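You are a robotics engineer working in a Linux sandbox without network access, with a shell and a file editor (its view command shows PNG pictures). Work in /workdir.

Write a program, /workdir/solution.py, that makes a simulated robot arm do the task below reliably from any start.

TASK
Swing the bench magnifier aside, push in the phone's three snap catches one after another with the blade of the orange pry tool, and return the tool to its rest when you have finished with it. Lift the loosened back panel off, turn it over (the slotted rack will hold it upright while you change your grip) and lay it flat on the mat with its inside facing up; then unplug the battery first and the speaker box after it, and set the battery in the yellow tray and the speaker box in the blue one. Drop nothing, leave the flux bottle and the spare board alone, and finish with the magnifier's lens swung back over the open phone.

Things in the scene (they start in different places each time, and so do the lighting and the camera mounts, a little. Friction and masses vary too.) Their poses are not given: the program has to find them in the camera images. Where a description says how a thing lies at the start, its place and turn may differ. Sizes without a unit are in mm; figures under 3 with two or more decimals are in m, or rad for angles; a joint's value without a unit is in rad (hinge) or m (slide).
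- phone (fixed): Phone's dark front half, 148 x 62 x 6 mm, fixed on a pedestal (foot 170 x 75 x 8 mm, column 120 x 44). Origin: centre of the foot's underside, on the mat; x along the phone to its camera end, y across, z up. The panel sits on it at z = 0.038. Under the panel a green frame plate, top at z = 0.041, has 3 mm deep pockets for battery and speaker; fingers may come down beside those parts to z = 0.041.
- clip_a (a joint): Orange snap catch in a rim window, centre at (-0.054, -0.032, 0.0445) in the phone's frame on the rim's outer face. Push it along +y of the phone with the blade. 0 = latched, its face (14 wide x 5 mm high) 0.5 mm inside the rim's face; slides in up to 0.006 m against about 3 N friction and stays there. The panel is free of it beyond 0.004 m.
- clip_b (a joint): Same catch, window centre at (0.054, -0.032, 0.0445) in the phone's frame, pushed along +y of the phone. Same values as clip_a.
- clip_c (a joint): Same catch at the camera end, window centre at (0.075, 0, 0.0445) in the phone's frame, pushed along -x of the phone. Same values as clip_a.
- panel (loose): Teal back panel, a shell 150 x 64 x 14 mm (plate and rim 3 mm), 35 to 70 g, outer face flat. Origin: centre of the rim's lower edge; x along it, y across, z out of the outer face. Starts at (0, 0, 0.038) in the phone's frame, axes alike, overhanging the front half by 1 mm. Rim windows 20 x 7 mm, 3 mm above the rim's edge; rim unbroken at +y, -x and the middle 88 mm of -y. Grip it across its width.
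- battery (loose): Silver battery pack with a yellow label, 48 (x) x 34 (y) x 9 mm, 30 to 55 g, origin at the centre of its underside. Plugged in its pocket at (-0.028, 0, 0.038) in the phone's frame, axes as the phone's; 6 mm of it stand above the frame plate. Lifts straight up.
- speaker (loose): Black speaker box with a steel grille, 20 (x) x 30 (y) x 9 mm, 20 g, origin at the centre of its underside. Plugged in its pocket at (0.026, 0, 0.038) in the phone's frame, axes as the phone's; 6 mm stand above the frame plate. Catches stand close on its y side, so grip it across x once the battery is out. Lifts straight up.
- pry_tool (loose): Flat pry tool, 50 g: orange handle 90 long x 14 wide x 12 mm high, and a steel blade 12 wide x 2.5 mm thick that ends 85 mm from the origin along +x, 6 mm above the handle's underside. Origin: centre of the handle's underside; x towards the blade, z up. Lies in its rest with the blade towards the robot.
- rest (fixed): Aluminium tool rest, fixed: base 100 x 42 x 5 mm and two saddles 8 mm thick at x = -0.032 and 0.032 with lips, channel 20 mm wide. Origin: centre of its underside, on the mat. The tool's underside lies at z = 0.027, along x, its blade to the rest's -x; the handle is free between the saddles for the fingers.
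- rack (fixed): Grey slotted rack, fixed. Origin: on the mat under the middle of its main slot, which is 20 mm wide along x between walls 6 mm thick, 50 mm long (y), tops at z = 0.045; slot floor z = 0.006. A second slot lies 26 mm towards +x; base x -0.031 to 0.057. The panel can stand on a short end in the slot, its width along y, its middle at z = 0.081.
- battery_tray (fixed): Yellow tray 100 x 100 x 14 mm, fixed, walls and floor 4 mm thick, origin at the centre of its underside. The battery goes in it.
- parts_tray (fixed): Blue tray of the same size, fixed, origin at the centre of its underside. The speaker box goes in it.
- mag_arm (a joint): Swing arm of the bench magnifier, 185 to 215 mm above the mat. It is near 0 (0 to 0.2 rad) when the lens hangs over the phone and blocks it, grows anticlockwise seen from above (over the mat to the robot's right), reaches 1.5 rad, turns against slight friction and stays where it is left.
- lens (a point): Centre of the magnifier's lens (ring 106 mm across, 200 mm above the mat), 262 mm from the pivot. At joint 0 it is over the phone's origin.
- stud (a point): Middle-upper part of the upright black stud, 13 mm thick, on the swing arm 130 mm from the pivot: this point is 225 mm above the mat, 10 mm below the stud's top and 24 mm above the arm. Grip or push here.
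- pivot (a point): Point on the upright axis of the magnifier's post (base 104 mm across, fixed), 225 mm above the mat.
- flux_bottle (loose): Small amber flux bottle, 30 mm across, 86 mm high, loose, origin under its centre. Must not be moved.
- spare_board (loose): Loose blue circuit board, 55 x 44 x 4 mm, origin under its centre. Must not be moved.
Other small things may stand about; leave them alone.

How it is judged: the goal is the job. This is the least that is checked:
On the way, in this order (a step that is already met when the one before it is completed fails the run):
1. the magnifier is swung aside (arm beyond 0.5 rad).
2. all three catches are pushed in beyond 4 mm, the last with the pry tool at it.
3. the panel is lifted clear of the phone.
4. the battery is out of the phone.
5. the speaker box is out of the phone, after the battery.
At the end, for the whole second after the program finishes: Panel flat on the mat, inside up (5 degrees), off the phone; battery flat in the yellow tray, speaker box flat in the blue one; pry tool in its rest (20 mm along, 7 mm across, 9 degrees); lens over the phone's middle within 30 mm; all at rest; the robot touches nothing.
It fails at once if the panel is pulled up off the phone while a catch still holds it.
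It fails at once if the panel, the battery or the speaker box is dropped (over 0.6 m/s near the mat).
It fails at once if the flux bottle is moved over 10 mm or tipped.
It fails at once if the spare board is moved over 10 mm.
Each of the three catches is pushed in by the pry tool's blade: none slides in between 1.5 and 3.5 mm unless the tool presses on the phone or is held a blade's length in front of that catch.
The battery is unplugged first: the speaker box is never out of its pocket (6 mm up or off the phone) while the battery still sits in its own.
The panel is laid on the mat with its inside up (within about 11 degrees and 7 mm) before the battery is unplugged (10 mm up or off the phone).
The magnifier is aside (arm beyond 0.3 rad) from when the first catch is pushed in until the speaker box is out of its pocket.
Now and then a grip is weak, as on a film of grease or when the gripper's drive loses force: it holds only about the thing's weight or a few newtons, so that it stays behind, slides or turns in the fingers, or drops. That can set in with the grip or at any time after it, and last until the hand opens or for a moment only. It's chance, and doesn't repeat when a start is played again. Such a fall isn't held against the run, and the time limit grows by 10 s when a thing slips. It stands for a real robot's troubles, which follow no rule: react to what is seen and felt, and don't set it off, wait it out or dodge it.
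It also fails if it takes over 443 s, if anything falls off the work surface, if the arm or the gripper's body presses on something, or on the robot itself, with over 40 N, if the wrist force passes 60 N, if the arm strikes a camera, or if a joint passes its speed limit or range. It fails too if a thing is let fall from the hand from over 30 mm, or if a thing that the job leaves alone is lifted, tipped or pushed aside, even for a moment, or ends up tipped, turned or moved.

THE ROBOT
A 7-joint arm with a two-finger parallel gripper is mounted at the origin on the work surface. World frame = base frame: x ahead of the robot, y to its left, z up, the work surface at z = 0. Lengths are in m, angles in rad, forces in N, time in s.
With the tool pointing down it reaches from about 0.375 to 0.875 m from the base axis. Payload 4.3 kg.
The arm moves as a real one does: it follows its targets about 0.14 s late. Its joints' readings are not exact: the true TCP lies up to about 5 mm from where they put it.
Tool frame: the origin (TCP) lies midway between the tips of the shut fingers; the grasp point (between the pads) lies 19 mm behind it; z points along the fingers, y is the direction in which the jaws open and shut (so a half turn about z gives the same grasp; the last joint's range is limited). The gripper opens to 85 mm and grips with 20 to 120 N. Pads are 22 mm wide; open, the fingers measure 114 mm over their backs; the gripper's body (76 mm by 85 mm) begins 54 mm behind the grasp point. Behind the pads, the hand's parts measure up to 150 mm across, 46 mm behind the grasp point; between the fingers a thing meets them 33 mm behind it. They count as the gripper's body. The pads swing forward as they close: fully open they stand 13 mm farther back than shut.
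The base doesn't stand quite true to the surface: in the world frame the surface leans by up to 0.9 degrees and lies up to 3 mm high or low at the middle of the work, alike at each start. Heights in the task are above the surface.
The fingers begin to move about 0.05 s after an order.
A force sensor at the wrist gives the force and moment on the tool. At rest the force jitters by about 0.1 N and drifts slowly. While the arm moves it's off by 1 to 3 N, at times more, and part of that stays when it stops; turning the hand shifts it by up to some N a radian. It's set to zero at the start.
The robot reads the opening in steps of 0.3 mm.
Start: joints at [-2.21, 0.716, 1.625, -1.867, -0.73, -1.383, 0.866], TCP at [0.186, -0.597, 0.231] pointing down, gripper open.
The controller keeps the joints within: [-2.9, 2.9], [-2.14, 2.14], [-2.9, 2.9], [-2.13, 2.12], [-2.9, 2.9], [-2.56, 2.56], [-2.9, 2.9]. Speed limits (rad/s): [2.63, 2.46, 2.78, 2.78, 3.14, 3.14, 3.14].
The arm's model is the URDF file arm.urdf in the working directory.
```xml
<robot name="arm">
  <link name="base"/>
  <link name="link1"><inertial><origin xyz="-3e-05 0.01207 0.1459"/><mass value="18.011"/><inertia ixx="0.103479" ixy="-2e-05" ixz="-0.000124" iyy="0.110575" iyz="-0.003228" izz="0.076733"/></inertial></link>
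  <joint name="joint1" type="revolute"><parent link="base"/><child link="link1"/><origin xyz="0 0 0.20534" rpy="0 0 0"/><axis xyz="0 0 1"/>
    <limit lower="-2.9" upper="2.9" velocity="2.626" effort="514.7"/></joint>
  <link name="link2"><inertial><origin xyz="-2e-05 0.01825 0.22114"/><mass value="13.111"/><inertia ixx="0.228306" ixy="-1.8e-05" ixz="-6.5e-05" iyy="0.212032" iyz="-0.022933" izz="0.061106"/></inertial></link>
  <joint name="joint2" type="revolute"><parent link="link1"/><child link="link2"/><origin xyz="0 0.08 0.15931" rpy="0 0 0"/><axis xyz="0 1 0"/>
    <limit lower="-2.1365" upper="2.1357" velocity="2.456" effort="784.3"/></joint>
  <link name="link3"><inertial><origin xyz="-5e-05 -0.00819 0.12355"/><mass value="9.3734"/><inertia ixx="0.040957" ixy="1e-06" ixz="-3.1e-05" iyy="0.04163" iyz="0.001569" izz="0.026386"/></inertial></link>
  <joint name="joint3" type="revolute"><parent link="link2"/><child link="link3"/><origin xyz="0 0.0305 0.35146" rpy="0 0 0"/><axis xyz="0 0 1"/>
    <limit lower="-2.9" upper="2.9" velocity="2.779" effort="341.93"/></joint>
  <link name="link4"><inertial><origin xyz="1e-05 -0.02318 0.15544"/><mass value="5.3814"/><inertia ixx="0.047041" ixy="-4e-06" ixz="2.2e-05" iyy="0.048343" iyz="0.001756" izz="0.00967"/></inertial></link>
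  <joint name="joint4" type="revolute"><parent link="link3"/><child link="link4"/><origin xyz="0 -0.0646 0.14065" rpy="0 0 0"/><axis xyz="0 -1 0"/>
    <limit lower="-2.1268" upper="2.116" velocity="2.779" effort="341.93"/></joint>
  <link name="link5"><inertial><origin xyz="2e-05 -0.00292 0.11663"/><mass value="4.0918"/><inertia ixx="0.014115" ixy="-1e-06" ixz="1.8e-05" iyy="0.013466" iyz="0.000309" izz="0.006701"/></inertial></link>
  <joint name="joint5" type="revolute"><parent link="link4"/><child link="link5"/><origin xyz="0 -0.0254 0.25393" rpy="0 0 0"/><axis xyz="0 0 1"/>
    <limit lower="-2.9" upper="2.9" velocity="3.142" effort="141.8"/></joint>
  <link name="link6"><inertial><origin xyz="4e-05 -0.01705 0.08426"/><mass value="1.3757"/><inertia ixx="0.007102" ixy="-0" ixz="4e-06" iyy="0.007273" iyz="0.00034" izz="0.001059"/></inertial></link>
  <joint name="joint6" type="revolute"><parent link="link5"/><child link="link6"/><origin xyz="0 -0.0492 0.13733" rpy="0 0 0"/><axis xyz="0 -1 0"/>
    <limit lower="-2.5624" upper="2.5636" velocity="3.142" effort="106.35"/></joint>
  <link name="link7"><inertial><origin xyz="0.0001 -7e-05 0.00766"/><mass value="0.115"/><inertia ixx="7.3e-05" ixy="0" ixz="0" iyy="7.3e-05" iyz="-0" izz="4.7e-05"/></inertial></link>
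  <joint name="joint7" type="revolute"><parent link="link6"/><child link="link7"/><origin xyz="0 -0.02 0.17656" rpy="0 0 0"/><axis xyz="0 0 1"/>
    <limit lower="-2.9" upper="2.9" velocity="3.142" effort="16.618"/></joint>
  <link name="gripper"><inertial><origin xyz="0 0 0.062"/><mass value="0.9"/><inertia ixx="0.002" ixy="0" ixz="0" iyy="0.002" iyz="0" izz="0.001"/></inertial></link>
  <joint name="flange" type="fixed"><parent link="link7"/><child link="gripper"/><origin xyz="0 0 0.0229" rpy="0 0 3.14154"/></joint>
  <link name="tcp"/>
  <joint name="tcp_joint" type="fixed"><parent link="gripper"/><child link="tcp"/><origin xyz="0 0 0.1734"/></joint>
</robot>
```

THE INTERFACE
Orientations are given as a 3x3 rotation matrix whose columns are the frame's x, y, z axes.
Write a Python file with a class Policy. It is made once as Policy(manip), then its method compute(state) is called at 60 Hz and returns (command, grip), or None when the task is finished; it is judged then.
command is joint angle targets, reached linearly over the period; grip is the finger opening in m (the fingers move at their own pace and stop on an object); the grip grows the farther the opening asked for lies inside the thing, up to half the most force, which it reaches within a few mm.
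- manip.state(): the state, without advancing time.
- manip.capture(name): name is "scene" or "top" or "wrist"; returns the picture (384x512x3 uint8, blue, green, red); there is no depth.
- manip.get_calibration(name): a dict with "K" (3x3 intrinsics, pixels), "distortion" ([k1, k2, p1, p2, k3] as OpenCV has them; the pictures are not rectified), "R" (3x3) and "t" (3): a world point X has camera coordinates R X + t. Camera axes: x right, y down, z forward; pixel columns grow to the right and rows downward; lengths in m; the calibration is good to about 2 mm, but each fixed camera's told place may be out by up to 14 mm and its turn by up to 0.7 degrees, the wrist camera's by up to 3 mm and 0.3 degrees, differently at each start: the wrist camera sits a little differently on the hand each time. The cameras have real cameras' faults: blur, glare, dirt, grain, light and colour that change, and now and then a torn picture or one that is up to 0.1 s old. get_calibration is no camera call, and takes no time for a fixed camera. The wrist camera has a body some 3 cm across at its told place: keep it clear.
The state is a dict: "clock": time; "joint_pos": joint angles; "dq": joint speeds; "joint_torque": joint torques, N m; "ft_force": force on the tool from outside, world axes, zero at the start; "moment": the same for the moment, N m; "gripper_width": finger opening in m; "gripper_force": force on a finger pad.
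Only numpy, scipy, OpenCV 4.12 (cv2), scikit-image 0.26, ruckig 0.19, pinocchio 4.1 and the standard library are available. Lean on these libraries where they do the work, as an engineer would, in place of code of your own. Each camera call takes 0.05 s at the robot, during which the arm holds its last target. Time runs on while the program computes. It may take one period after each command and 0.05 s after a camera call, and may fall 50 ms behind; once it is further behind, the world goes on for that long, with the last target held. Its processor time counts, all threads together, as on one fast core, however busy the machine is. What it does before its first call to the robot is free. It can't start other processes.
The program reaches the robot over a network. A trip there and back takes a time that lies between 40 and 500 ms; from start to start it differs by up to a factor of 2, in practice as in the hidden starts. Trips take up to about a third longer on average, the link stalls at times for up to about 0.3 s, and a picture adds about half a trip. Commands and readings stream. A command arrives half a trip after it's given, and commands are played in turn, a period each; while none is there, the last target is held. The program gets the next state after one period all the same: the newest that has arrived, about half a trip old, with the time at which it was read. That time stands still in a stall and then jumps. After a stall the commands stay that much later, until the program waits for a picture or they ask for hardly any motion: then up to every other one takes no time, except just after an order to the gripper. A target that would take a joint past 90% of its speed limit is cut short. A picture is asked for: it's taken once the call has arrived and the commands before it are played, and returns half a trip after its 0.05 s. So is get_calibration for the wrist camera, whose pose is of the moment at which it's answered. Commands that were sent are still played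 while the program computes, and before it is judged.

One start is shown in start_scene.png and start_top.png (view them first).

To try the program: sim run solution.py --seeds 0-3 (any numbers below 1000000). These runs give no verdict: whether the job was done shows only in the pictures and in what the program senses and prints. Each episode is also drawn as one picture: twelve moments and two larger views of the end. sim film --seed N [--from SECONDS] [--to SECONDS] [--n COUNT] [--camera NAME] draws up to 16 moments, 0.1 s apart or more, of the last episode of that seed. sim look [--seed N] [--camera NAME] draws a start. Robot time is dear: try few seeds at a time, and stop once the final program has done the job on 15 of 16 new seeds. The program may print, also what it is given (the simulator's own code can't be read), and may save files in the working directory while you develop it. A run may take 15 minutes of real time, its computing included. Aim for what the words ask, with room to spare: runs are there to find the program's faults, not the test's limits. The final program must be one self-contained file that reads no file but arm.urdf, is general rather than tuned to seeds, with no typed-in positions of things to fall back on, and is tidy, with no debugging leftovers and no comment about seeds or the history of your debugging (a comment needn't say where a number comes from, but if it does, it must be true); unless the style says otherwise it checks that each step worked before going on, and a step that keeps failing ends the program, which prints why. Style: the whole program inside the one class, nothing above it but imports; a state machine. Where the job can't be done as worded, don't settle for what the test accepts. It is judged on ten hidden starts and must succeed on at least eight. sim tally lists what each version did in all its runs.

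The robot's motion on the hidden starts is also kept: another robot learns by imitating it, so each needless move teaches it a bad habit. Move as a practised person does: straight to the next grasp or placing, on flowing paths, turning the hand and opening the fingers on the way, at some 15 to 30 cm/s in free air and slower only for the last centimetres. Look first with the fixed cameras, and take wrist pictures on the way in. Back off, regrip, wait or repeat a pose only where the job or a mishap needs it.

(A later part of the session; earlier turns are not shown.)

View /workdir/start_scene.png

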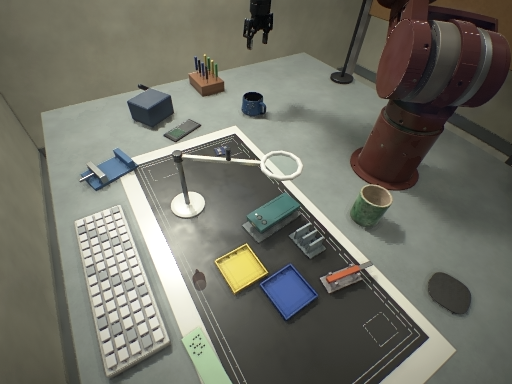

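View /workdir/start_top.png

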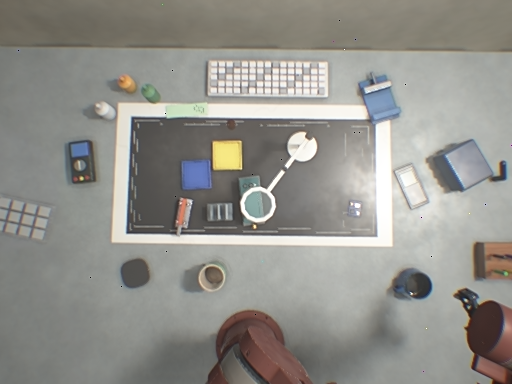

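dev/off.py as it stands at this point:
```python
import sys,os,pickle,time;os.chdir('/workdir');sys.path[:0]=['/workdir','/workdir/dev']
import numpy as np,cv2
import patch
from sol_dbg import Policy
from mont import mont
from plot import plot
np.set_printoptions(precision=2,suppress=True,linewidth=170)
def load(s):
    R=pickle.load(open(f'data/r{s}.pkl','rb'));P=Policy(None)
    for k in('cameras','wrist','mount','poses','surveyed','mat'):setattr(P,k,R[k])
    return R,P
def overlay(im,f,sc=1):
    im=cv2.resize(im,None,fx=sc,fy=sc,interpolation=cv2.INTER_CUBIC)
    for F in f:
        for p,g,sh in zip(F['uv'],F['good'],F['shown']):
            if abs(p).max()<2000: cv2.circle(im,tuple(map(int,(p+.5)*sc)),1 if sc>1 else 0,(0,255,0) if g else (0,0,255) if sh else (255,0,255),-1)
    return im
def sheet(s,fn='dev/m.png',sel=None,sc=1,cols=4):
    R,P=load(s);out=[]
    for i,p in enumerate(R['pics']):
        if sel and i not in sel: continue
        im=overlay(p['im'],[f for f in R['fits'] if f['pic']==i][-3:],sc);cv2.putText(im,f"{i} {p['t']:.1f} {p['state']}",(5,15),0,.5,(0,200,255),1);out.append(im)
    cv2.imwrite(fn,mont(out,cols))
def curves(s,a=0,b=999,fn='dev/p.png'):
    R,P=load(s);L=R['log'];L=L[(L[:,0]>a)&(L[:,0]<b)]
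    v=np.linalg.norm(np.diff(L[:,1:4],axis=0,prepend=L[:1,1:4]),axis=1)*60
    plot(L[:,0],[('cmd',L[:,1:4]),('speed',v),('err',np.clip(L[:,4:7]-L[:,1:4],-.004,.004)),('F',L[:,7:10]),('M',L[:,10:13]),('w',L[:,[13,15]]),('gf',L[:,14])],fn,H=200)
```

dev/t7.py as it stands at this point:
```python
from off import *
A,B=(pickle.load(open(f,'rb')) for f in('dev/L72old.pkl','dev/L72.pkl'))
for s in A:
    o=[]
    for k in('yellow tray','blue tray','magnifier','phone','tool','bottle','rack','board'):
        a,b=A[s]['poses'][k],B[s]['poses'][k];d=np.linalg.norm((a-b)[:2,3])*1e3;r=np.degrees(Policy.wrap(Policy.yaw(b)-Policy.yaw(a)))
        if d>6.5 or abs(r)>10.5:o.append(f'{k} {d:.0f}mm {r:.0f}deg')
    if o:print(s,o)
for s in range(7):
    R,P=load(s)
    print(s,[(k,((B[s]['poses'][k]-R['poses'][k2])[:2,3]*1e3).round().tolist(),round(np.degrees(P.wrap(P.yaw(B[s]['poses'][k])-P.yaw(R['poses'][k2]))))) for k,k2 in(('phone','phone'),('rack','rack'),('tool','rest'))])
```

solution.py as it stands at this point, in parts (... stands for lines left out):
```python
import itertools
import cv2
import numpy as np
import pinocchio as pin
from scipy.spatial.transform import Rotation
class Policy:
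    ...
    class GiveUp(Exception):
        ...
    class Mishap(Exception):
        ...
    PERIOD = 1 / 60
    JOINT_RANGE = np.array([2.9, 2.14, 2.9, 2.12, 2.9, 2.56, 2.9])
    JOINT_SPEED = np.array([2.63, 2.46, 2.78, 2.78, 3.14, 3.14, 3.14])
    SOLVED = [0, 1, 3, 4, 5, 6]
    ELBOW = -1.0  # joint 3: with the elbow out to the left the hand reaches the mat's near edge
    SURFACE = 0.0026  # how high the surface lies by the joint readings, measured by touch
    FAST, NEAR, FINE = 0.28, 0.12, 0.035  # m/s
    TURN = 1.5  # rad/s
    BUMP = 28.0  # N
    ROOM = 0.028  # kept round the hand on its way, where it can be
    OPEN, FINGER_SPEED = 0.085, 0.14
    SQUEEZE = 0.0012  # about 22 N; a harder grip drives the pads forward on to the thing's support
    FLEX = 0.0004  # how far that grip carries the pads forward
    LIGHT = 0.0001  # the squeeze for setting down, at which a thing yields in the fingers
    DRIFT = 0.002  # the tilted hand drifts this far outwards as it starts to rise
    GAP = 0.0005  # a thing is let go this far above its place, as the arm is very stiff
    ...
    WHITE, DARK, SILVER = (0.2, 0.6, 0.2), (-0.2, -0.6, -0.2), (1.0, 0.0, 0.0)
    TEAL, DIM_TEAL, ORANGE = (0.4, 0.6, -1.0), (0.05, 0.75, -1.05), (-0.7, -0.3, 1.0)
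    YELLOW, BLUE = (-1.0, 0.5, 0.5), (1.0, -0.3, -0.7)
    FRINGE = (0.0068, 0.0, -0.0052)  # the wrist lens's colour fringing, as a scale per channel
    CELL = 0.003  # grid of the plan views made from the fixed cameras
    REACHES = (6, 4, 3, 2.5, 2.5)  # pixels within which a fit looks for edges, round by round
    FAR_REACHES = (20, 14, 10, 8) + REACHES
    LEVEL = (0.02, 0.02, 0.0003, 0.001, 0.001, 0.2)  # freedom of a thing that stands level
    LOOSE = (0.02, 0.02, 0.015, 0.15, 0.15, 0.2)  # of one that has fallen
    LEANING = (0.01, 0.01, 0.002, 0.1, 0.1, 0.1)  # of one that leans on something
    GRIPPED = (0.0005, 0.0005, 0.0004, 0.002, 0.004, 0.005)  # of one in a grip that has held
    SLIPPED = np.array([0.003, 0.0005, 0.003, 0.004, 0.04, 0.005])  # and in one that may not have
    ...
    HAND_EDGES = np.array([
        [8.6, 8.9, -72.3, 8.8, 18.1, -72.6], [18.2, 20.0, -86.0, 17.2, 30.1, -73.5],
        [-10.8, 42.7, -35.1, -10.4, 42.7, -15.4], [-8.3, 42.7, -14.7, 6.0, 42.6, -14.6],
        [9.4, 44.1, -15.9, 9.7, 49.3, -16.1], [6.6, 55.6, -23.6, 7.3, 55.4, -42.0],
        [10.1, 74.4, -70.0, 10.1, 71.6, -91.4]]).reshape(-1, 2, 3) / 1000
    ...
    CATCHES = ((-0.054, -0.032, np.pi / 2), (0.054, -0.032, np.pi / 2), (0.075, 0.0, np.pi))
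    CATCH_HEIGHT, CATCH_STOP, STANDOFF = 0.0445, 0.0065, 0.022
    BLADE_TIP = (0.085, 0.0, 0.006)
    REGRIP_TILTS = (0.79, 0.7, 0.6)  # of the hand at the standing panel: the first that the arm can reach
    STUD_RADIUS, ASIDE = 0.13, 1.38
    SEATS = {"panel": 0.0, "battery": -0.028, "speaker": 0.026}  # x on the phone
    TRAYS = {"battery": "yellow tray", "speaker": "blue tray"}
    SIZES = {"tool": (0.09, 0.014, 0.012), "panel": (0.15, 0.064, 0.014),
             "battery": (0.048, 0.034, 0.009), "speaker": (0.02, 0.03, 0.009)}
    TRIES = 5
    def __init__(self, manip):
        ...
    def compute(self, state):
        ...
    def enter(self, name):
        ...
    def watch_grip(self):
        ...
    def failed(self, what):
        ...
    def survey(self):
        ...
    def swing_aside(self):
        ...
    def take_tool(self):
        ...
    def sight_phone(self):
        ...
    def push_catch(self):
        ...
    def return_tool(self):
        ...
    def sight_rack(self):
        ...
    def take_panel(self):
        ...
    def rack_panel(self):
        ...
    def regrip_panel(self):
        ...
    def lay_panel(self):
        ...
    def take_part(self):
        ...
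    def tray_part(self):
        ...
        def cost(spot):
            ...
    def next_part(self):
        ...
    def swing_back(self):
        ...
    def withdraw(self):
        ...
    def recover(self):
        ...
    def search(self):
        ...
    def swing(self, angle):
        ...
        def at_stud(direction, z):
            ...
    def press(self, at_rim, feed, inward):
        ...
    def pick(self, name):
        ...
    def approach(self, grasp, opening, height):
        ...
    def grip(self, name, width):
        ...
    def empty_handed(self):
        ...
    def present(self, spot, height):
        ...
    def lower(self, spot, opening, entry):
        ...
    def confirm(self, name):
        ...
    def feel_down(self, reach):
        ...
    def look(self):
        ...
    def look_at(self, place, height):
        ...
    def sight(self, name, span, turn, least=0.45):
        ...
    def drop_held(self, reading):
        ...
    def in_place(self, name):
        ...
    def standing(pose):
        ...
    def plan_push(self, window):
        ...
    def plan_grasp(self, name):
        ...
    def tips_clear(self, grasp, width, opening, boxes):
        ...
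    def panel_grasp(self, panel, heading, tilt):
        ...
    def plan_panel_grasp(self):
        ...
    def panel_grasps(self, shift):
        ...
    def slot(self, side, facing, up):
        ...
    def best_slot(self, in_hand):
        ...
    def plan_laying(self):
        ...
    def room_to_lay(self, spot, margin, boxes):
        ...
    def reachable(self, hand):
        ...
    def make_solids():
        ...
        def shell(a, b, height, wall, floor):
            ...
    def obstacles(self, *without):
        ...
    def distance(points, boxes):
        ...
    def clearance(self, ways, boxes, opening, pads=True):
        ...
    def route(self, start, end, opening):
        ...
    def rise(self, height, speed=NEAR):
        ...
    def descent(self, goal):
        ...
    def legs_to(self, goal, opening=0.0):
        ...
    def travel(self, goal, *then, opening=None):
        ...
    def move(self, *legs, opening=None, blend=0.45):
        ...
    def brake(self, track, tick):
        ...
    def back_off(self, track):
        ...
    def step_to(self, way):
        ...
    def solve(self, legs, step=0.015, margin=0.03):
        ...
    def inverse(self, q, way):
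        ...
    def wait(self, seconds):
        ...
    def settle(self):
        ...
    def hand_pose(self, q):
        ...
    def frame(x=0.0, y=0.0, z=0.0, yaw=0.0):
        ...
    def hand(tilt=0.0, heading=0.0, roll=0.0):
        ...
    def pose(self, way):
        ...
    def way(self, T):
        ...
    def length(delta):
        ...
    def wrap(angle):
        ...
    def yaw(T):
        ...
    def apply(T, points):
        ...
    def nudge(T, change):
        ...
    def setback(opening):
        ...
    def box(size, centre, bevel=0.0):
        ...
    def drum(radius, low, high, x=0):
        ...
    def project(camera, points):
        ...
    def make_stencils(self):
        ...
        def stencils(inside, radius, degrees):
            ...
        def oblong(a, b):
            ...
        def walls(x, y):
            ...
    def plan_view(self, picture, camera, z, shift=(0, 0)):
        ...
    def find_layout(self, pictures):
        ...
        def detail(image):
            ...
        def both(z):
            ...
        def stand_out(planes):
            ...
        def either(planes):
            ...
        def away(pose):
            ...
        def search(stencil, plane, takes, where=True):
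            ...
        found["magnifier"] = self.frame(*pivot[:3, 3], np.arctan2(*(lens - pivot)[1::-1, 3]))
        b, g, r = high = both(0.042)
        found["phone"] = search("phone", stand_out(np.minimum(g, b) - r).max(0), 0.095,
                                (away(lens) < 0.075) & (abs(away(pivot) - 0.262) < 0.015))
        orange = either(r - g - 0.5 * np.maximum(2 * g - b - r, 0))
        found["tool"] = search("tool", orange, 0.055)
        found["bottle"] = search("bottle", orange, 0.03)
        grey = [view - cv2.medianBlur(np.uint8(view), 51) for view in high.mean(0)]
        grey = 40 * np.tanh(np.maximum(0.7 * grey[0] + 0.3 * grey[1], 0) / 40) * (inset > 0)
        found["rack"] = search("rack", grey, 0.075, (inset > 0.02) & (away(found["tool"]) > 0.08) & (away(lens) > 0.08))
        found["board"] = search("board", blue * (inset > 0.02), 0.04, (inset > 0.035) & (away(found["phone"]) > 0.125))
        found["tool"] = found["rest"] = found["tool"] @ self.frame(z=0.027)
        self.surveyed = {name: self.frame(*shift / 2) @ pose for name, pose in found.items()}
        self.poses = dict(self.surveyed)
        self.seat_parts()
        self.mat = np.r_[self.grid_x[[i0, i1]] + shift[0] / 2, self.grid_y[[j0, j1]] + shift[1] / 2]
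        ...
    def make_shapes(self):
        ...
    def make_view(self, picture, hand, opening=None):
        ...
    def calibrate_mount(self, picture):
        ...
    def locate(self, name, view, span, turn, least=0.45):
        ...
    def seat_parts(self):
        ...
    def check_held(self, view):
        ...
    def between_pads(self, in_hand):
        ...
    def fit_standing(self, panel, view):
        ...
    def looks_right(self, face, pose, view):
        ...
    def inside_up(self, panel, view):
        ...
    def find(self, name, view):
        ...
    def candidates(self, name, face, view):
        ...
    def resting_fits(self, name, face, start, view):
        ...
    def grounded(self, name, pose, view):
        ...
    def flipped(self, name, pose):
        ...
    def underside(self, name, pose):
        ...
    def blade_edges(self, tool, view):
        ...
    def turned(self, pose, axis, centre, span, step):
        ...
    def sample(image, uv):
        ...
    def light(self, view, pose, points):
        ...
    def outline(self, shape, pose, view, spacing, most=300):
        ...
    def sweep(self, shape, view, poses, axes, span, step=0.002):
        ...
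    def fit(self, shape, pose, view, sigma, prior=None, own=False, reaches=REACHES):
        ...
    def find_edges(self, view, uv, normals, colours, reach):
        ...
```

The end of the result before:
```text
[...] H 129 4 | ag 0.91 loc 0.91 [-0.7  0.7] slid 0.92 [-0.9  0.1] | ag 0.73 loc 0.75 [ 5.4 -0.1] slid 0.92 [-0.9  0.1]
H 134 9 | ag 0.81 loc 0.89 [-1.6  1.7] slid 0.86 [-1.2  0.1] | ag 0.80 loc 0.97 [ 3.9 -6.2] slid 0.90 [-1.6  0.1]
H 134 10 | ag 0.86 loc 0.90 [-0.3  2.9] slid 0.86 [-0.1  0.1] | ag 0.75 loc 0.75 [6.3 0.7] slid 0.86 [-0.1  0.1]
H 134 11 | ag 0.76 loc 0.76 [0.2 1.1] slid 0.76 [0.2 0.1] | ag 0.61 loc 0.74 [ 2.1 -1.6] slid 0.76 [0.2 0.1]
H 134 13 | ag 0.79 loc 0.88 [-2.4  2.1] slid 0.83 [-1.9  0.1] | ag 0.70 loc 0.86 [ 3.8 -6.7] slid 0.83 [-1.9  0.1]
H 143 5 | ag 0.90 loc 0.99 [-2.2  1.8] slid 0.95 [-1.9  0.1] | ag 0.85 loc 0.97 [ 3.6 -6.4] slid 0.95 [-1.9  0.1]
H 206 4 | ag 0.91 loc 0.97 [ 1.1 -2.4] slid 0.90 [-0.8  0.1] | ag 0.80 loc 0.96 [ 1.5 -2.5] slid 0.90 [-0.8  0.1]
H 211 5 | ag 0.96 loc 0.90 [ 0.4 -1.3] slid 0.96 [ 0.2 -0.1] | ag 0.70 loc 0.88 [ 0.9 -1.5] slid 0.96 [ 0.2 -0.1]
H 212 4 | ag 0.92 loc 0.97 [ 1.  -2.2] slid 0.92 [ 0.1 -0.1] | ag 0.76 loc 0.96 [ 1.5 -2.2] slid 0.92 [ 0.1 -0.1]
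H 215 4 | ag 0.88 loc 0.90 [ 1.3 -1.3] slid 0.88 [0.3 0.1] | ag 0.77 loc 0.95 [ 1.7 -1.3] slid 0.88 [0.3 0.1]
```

```bash
cd /workdir/dev; export OMP_NUM_THREADS=1; cat > t17.py <<'EOF'
from off import *
D=[]
for s in map(int,sys.argv[1:]):
    R,P=load(s);L=R['log'];M=R['marks']
    ph=R['poses']['phone'];ih=[p for p in R['pics'] if p['held']=='tool' and p['state']=='sight_phone'][-1]['in_hand']
    k=0;o=[]
    for (t,n),(t2,_) in zip(M,M[1:]):
        if n!='push_catch':continue
        x,y,d=P.CATCHES[min(k,2)];k+=1
        W=ph@P.frame(x,y,P.CATCH_HEIGHT,d);i=np.searchsorted(L[:,0],t2)-1
        H=P.hand_pose(L[i,16:23]);H[:3,3]=L[i,4:7]
        o.append(P.apply(np.linalg.inv(W)@H@ih,P.BLADE_TIP)[0]*1e3)
    print(s,np.array(o))
EOF
python t17.py 211 215 212 206 134 118 4 5 6 7 18 101 116 119 124 126 129 143
cat > t18.py <<'EOF'
from off import *
import glob,re
S={}
for s in list(range(24))+list(range(100,148)):
    d=pickle.load(open(f'data/s{s}.pkl','rb'));S[s]=({c:d[c+'_cal'] for c in('top','scene')},{c:d[c][0] for c in('top','scene')})
for s in (206,211,212,215):
    R,P=load(s);S[s]=(R['cameras'],dict(R['fixed'][:2]))
pickle.dump(S,open('dev/S.pkl','wb'))
EOF
python t18.py; ls ../data | head -30; cat cap.py 2>/dev/null | head -30; ls
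```

```text
211 [7.78 8.6  7.92]
215 [7.54 7.95 8.42]
212 [7.31 8.15 7.83]
206 [8.89 9.19 8.23]
134 [8.52 9.3  8.3 ]
118 [8.15 8.8  9.13]
4 [ 9.13 10.11  9.33]
5 [7.91 8.9  8.3 ]
6 [8.06 8.83 8.13]
7 [8.37 8.76 5.58]
18 [ 9.51 10.16  7.41]
101 [8.22 8.62 8.58]
116 [7.26 8.2  7.46]
119 [8.44 9.37 8.7 ]
124 [8.51 8.91 5.59]
126 [ 9.36 10.01  6.  ]
129 [7.97 8.65 8.57]
143 [9.02 9.35 9.64]
e1_0.pkl
e1_3.pkl
e2_0.pkl
e2_1.pkl
e2_2.pkl
e2_3.pkl
e3_17.pkl
e3_3.pkl
e3_6.pkl
l
r0.pkl
r1.pkl
r10.pkl
r101.pkl
r110.pkl
r116.pkl
r118.pkl
r119.pkl
r12.pkl
r124.pkl
r126.pkl
r129.pkl
r13.pkl
r134.pkl
r143.pkl
r18.pkl
r2.pkl
r206.pkl
r211.pkl
r212.pkl
import numpy as np, pickle, hashlib
class Policy:
    def __init__(s,m):
        s.m=m
    def compute(s,st):
        m=s.m
        d={'state':st}
        for c in('top','scene'):
            d[c]=[m.capture(c) for _ in range(1)]
            d[c+'_cal']=m.get_calibration(c)
        h=hashlib.md5(np.array(d['top_cal']['t']).tobytes()).hexdigest()[:6]
        pickle.dump(d,open(f'/workdir/data/start_{h}.pkl','wb'))
        print('ID',h)
        return None
L72.pkl
L72old.pkl
S.pkl
base.py
before_tidy.py
c1.py
cap.log
cap.py
cur.py
dbg.py
e1.py
e2.py
e3.py
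ed.py
feas.py
fx.py
fx2.py
go.sh
half.npy
hand.npy
hand.py
hand2.py
inj.py
kin.py
kin2.py
kin3.py
last.log
layouts.pkl
lift.py
m.png
m2.png
mkinj.py
mont.py
new.txt
off.py
old.txt
p.png
patch.py
plot.py
qs.py
rs.py
run.py
sol_dbg.py
t1.py
t10.py
t11.py
t12.py
t13.py
t14.py
t15.py
t16.py
t17.py
t18.py
t2.py
t3.py
t4.py
t5.py
t6.py
t7.py
t8.py
t9.py
tidy.py
v1.py
v2.py
v_validate1.py
vis.py
x1.py
z.py
```

```bash
cd /workdir/dev; export OMP_NUM_THREADS=1; cat > t19.py <<'EOF'
from off import *
import multiprocessing as mp
src=open('solution.py').read()
old=src[src.index("        grey = [view - cv2.medianBlur"):src.index('        found["rack"] = search(')]
V={'old':old,
'sep':'''        grey = [40 * np.tanh(np.maximum(view - cv2.medianBlur(np.uint8(view), 51), 0) / 40) for view in high.mean(0)]
        grey = (0.7 * grey[0] + 0.3 * grey[1]) * (inset > 0)
''',
'sepbg':'''        grey = [np.where(inset > 0, view, np.median(view[inset > 0])) for view in high.mean(0)]
        grey = [40 * np.tanh(np.maximum(view - cv2.medianBlur(np.uint8(view), 51), 0) / 40) for view in grey]
        grey = (0.7 * grey[0] + 0.3 * grey[1])
''',
'geo':'''        grey = [np.where(inset > 0, view, np.median(view[inset > 0])) for view in high.mean(0)]
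        grey = [40 * np.tanh(np.maximum(view - cv2.medianBlur(np.uint8(view), 51), 0) / 40) for view in grey]
        grey = 0.4*grey[0]+0.6*np.sqrt(grey[0] * cv2.dilate(grey[1],np.ones((3,3))))
''',
'geo2':'''        grey = [np.where(inset > 0, view, np.median(view[inset > 0])) for view in high.mean(0)]
        grey = [40 * np.tanh(np.maximum(view - cv2.medianBlur(np.uint8(view), 51), 0) / 25) for view in grey]
        grey = np.sqrt(grey[0] * grey[1])
''',
}
hook='''        self.g=grey;self.f0=free.copy();self.xy=x,y;self.wh=(inset > 0.02) & (away(found["tool"]) > 0.08) & (away(lens) > 0.08)
'''
S=pickle.load(open('dev/S.pkl','rb'));A=pickle.load(open('dev/L72.pkl','rb'))
truth={s:A[s]['poses']['rack'] for s in A}
for s in(206,211,215):truth[s]=load(s)[0]['surveyed']['rack']
truth[212]=Policy.frame(.575,.415,0,1.57)
C={}
for k,v in V.items():
    ns={};exec(src.replace(old,v+hook),ns);C[k]=ns['Policy'](None)
def one(s):
    o=[]
    for k,P in C.items():
        P.cameras=S[s][0];P.find_layout(S[s][1]);x,y=P.xy
        a=np.array([cv2.filter2D(np.float32(P.g),-1,f) for _,f in P.stencils['rack']]).max(0)*(P.f0&P.wh)
        near=np.hypot(x-truth[s][0,3],y-truth[s][1,3])<.05
        T=P.poses['rack'];o.append((a[near].max(),a[~near].max(),np.hypot(*(T-truth[s])[:2,3])*1e3,np.degrees(P.wrap(P.yaw(T)-P.yaw(truth[s])))))
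    return o
with mp.Pool(4) as p: r=np.array(p.map(one,list(S)))
ss=np.array(list(S))
for i,k in enumerate(V):
    ratio=r[:,i,0]/r[:,i,1];j=ratio.argsort()[:6];m=np.argsort(-r[:,i,2])[:6]
    print(k,ss[j],ratio[j],'min',r[:,i,0].min().round(1),'| off',ss[m],r[m,i,2],r[m,i,3])
print(np.array([T[:2,3] for T in truth.values()]).min(0),np.array([T[:2,3] for T in truth.values()]).max(0))
EOF
python t19.py
```

```text
old [212 215 115 105 104 103] [0.97 1.15 1.29 1.37 1.48 1.5 ] min 9.4 | off [212   0   2   1   4   5] [688.4   0.    0.    0.    0.    0. ] [39.05  0.    0.    0.    0.    0.  ]
sep [212 119 215 104 105   9] [1.11 1.42 1.43 1.57 1.58 1.67] min 8.9 | off [212 104 215   4 119  23] [37.16 22.85 15.3   6.    6.    4.24] [-2.95  0.    0.   -6.    0.    0.  ]
sepbg [212 104 215   9 115 129] [0.56 0.72 0.73 0.8  0.92 0.93] min 7.2 | off [104 129  22 215 115 212] [767.44 759.49 433.77 339.   334.2  182.57] [-24.   -12.     0.    -6.   -12.     3.05]
geo [212   9 104 215   5 129] [0.63 0.78 0.86 0.95 1.1  1.14] min 7.8 | off [104 215 212   9 206   4] [767.44 339.   182.57  72.25  24.19   6.  ] [-24.    -6.     3.05 -12.     0.     0.  ]
geo2 [212   5 215 136 129   9] [0.56 0.83 1.   1.   1.07 1.08] min 7.2 | off [  5 212 215 104 206   4] [305.53 179.58  27.66  27.17  27.     8.49] [ 0.    3.05 -6.    0.    0.    0.  ]
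[0.41 0.04] [0.61 0.41]
```

```bash
cd /workdir/dev; export OMP_NUM_THREADS=1; cat > t20.py <<'EOF'
from off import *
src=open('solution.py').read()
a='        found["rack"] = search('
ns={};exec(src.replace(a,'        self.g=grey;self.high=high;self.inset=inset;self.xy=x,y\n'+a),ns);P=ns['Policy'](None)
S=pickle.load(open('dev/S.pkl','rb'));rows=[]
for s in map(int,sys.argv[1:]):
    P.cameras=S[s][0];P.find_layout(S[s][1]);x,y=P.xy
    ims=[np.uint8(np.clip(P.high[:,k].transpose(1,2,0),0,255)).copy() for k in(0,1)]+[cv2.cvtColor(np.uint8(P.g*6),cv2.COLOR_GRAY2BGR)]
    ims=[cv2.resize(i,(660,330),interpolation=cv2.INTER_CUBIC) for i in ims]
    print(s,P.poses['rack'][:2,3],P.mat)
    rows.append(np.hstack(ims))
cv2.imwrite('dev/m.png',np.vstack(rows))
EOF
python t20.py 212 215 104 119 115
```

View /workdir/dev/m.png

```text
212 [ 0.49 -0.27] [ 0.37  0.78 -0.44  0.43]
215 [0.43 0.37] [ 0.37  0.79 -0.43  0.45]
104 [0.52 0.35] [ 0.37  0.78 -0.43  0.44]
119 [0.49 0.29] [ 0.36  0.78 -0.44  0.44]
115 [0.44 0.33] [ 0.37  0.79 -0.45  0.43]
```

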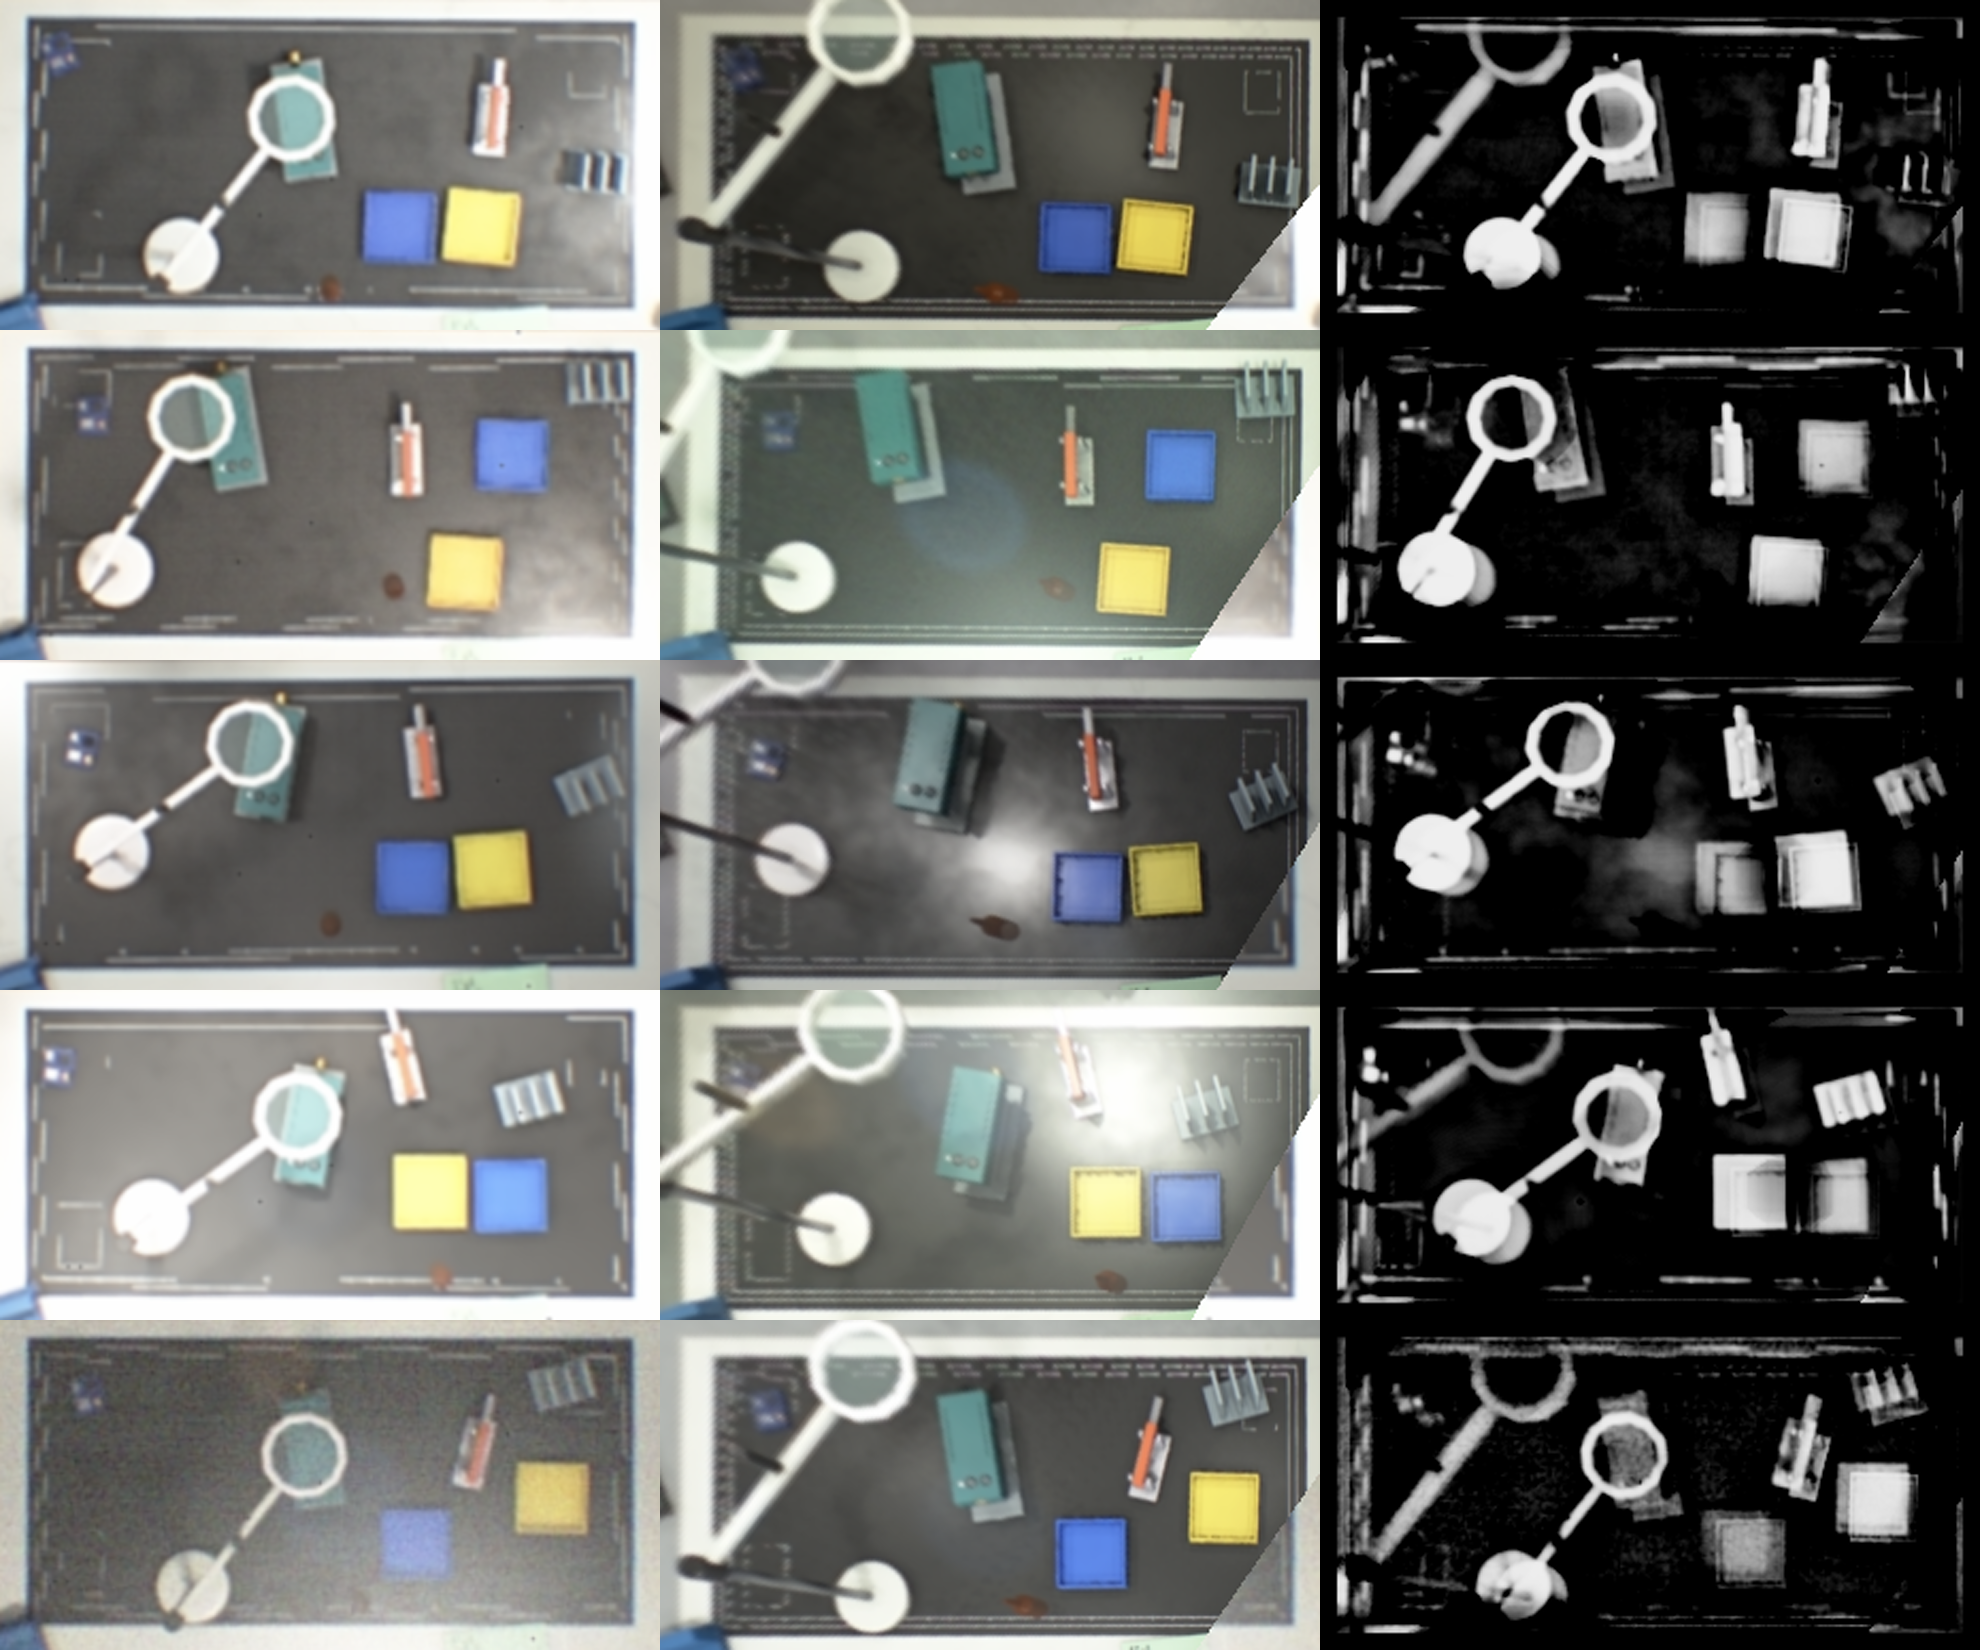

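```bash
cd /workdir/dev; export OMP_NUM_THREADS=1; cat > t21.py <<'EOF'
from off import *
import multiprocessing as mp
src=open('solution.py').read()
a='        found["rack"] = search('
ns={};exec(src.replace(a,'        self.g=grey;self.high=high;self.inset=inset;self.xy=x,y;self.f0=free&(inset > 0.02) & (away(found["tool"]) > 0.08) & (away(lens) > 0.08)\n'+a),ns);P=ns['Policy'](None)
S=pickle.load(open('dev/S.pkl','rb'));A=pickle.load(open('dev/L72.pkl','rb'))
truth={s:A[s]['poses']['rack'] for s in A}
for s in(206,211,215):truth[s]=load(s)[0]['poses']['rack']
truth[212]=Policy.frame(.575,.38,0,1.6)
def stencils(inside, radius, degrees,k=15):
    n = int(radius / P.CELL) + 5
    x, y = np.meshgrid(*[(np.arange(4 * n + 2) - 2 * n - 0.5) * P.CELL / 2] * 2, indexing="ij")
    result = []
    for yaw in np.radians(degrees):
        c, s = np.cos(yaw), np.sin(yaw)
        body = np.uint8(inside(c * x + s * y, c * y - s * x))
        ring = cv2.dilate(body, cv2.getStructuringElement(cv2.MORPH_ELLIPSE, (k, k))) - body
        fine = np.float32(body / body.sum() - ring / ring.sum())
        result.append((yaw, 4 * cv2.resize(fine, None, fx=0.5, fy=0.5, interpolation=cv2.INTER_AREA)))
    return result
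W=[stencils(lambda x,y:(abs(x-o)<.004)&(abs(y)<.025),.04,range(45,136,6)) for o in(-.026,0,.026)]
def walls(pl): return np.array([[cv2.filter2D(np.float32(pl),-1,f) for _,f in w] for w in W])
def one(s):
    P.cameras=S[s][0];P.find_layout(S[s][1]);x,y=P.xy;g=P.high.mean(0)
    old=np.array([cv2.filter2D(np.float32(P.g),-1,f) for _,f in P.stencils['rack']])
    lg=40*np.log(g+10)
    hp=[v-cv2.medianBlur(np.uint8(v),9) for v in g]
    th=[20*np.tanh(cv2.morphologyEx(np.float32(v),cv2.MORPH_TOPHAT,np.ones((7,7)))/20) for v in g]
    a,b=walls(lg[0]),walls(lg[1]);c,d=walls(th[0]),walls(th[1])
    dil=lambda r:np.array([cv2.dilate(k,np.ones((3,3))) for k in r])
    blue=[np.float32(v-np.median(v)) for v in P.high[0]-P.high[2]]
    V={'old':old,'logsum':(a+b).min(0),'logsep':a.min(0)+b.min(0),'logdil':np.maximum(a.min(0),0)+dil(np.maximum(b.min(0),0)),
       'thsum':(c+d).min(0),'thdil':np.maximum(c.min(0),0)+dil(np.maximum(d.min(0),0)),'thsep':c.min(0)+d.min(0),'thmix':(c+d).min(0)+.3*old}
    near=np.hypot(x-truth[s][0,3],y-truth[s][1,3])<.05;o={}
    for k,r in V.items():
        r=r*P.f0;m=r.max(0);kk,i,j=np.unravel_index(r.argmax(),r.shape)
        o[k]=(m[near].max(),m[~near].max(),np.hypot(x[i,j]-truth[s][0,3],y[i,j]-truth[s][1,3])*1e3,45+6*kk-np.degrees(P.yaw(truth[s]))%180)
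    return o
with mp.Pool(4) as p: R=p.map(one,list(S))
ss=np.array(list(S))
for k in R[0]:
    r=np.array([o[k] for o in R])
    ratio=r[:,0]/r[:,1];j=ratio.argsort()[:6];m=np.argsort(-r[:,2])[:6]
    print(k,ss[j],ratio[j],'min',r[:,0].min().round(1),'| off',ss[m],r[m,2].round(),np.sort(abs(r[:,3]))[-4:].round())
EOF
python t21.py
```

```text
old [212 215 115 105 104 103] [0.97 1.15 1.29 1.37 1.48 1.5 ] min 9.4 | off [212 105 119 103 109 144] [651.  26.  19.  18.  18.  18.] [ 3.  3.  6. 37.]
logsum [212 103  18 215 105 136] [1.07 1.15 1.25 1.37 1.38 1.49] min 10.6 | off [104 215 206 136 105 212] [35. 35. 30. 27. 26. 24.] [6. 6. 6. 6.]
logsep [212  18 103 105   4 211] [0.7  1.28 1.34 1.37 1.42 1.56] min 8.8 | off [212 104 215 206 136 105] [686.  35.  35.  30.  30.  28.] [ 6.  6. 12. 43.]
logdil [103  18 215 211 212   4] [1.29 1.3  1.51 1.56 1.57 1.58] min 11.3 | off [104 215 206 136 105 119] [32. 32. 27. 27. 27. 23.] [6. 6. 6. 6.]
thsum [105 136 100  10 212  18] [1.23 1.59 1.66 1.73 1.89 1.94] min 9.4 | off [215 104 206 105 119 144] [35. 33. 30. 27. 26. 24.] [ 6.  6.  6. 12.]
thdil [105 212 103 136 128 215] [1.57 2.05 2.05 2.1  2.16 2.2 ] min 13.6 | off [215 104 206 105 119 103] [35. 30. 27. 24. 22. 21.] [6. 6. 6. 6.]
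thsep [105 100 212  10 119 136] [1.19 1.56 1.81 2.01 2.07 2.18] min 7.6 | off [215 104 206 105 119 136] [35. 33. 28. 27. 25. 22.] [ 6.  6.  6. 12.]
thmix [105 100 136 212 103  10] [1.22 1.64 1.69 1.97 1.98 2.09] min 11.6 | off [215 104 206 105 119 144] [35. 33. 30. 27. 25. 24.] [6. 6. 6. 6.]
```

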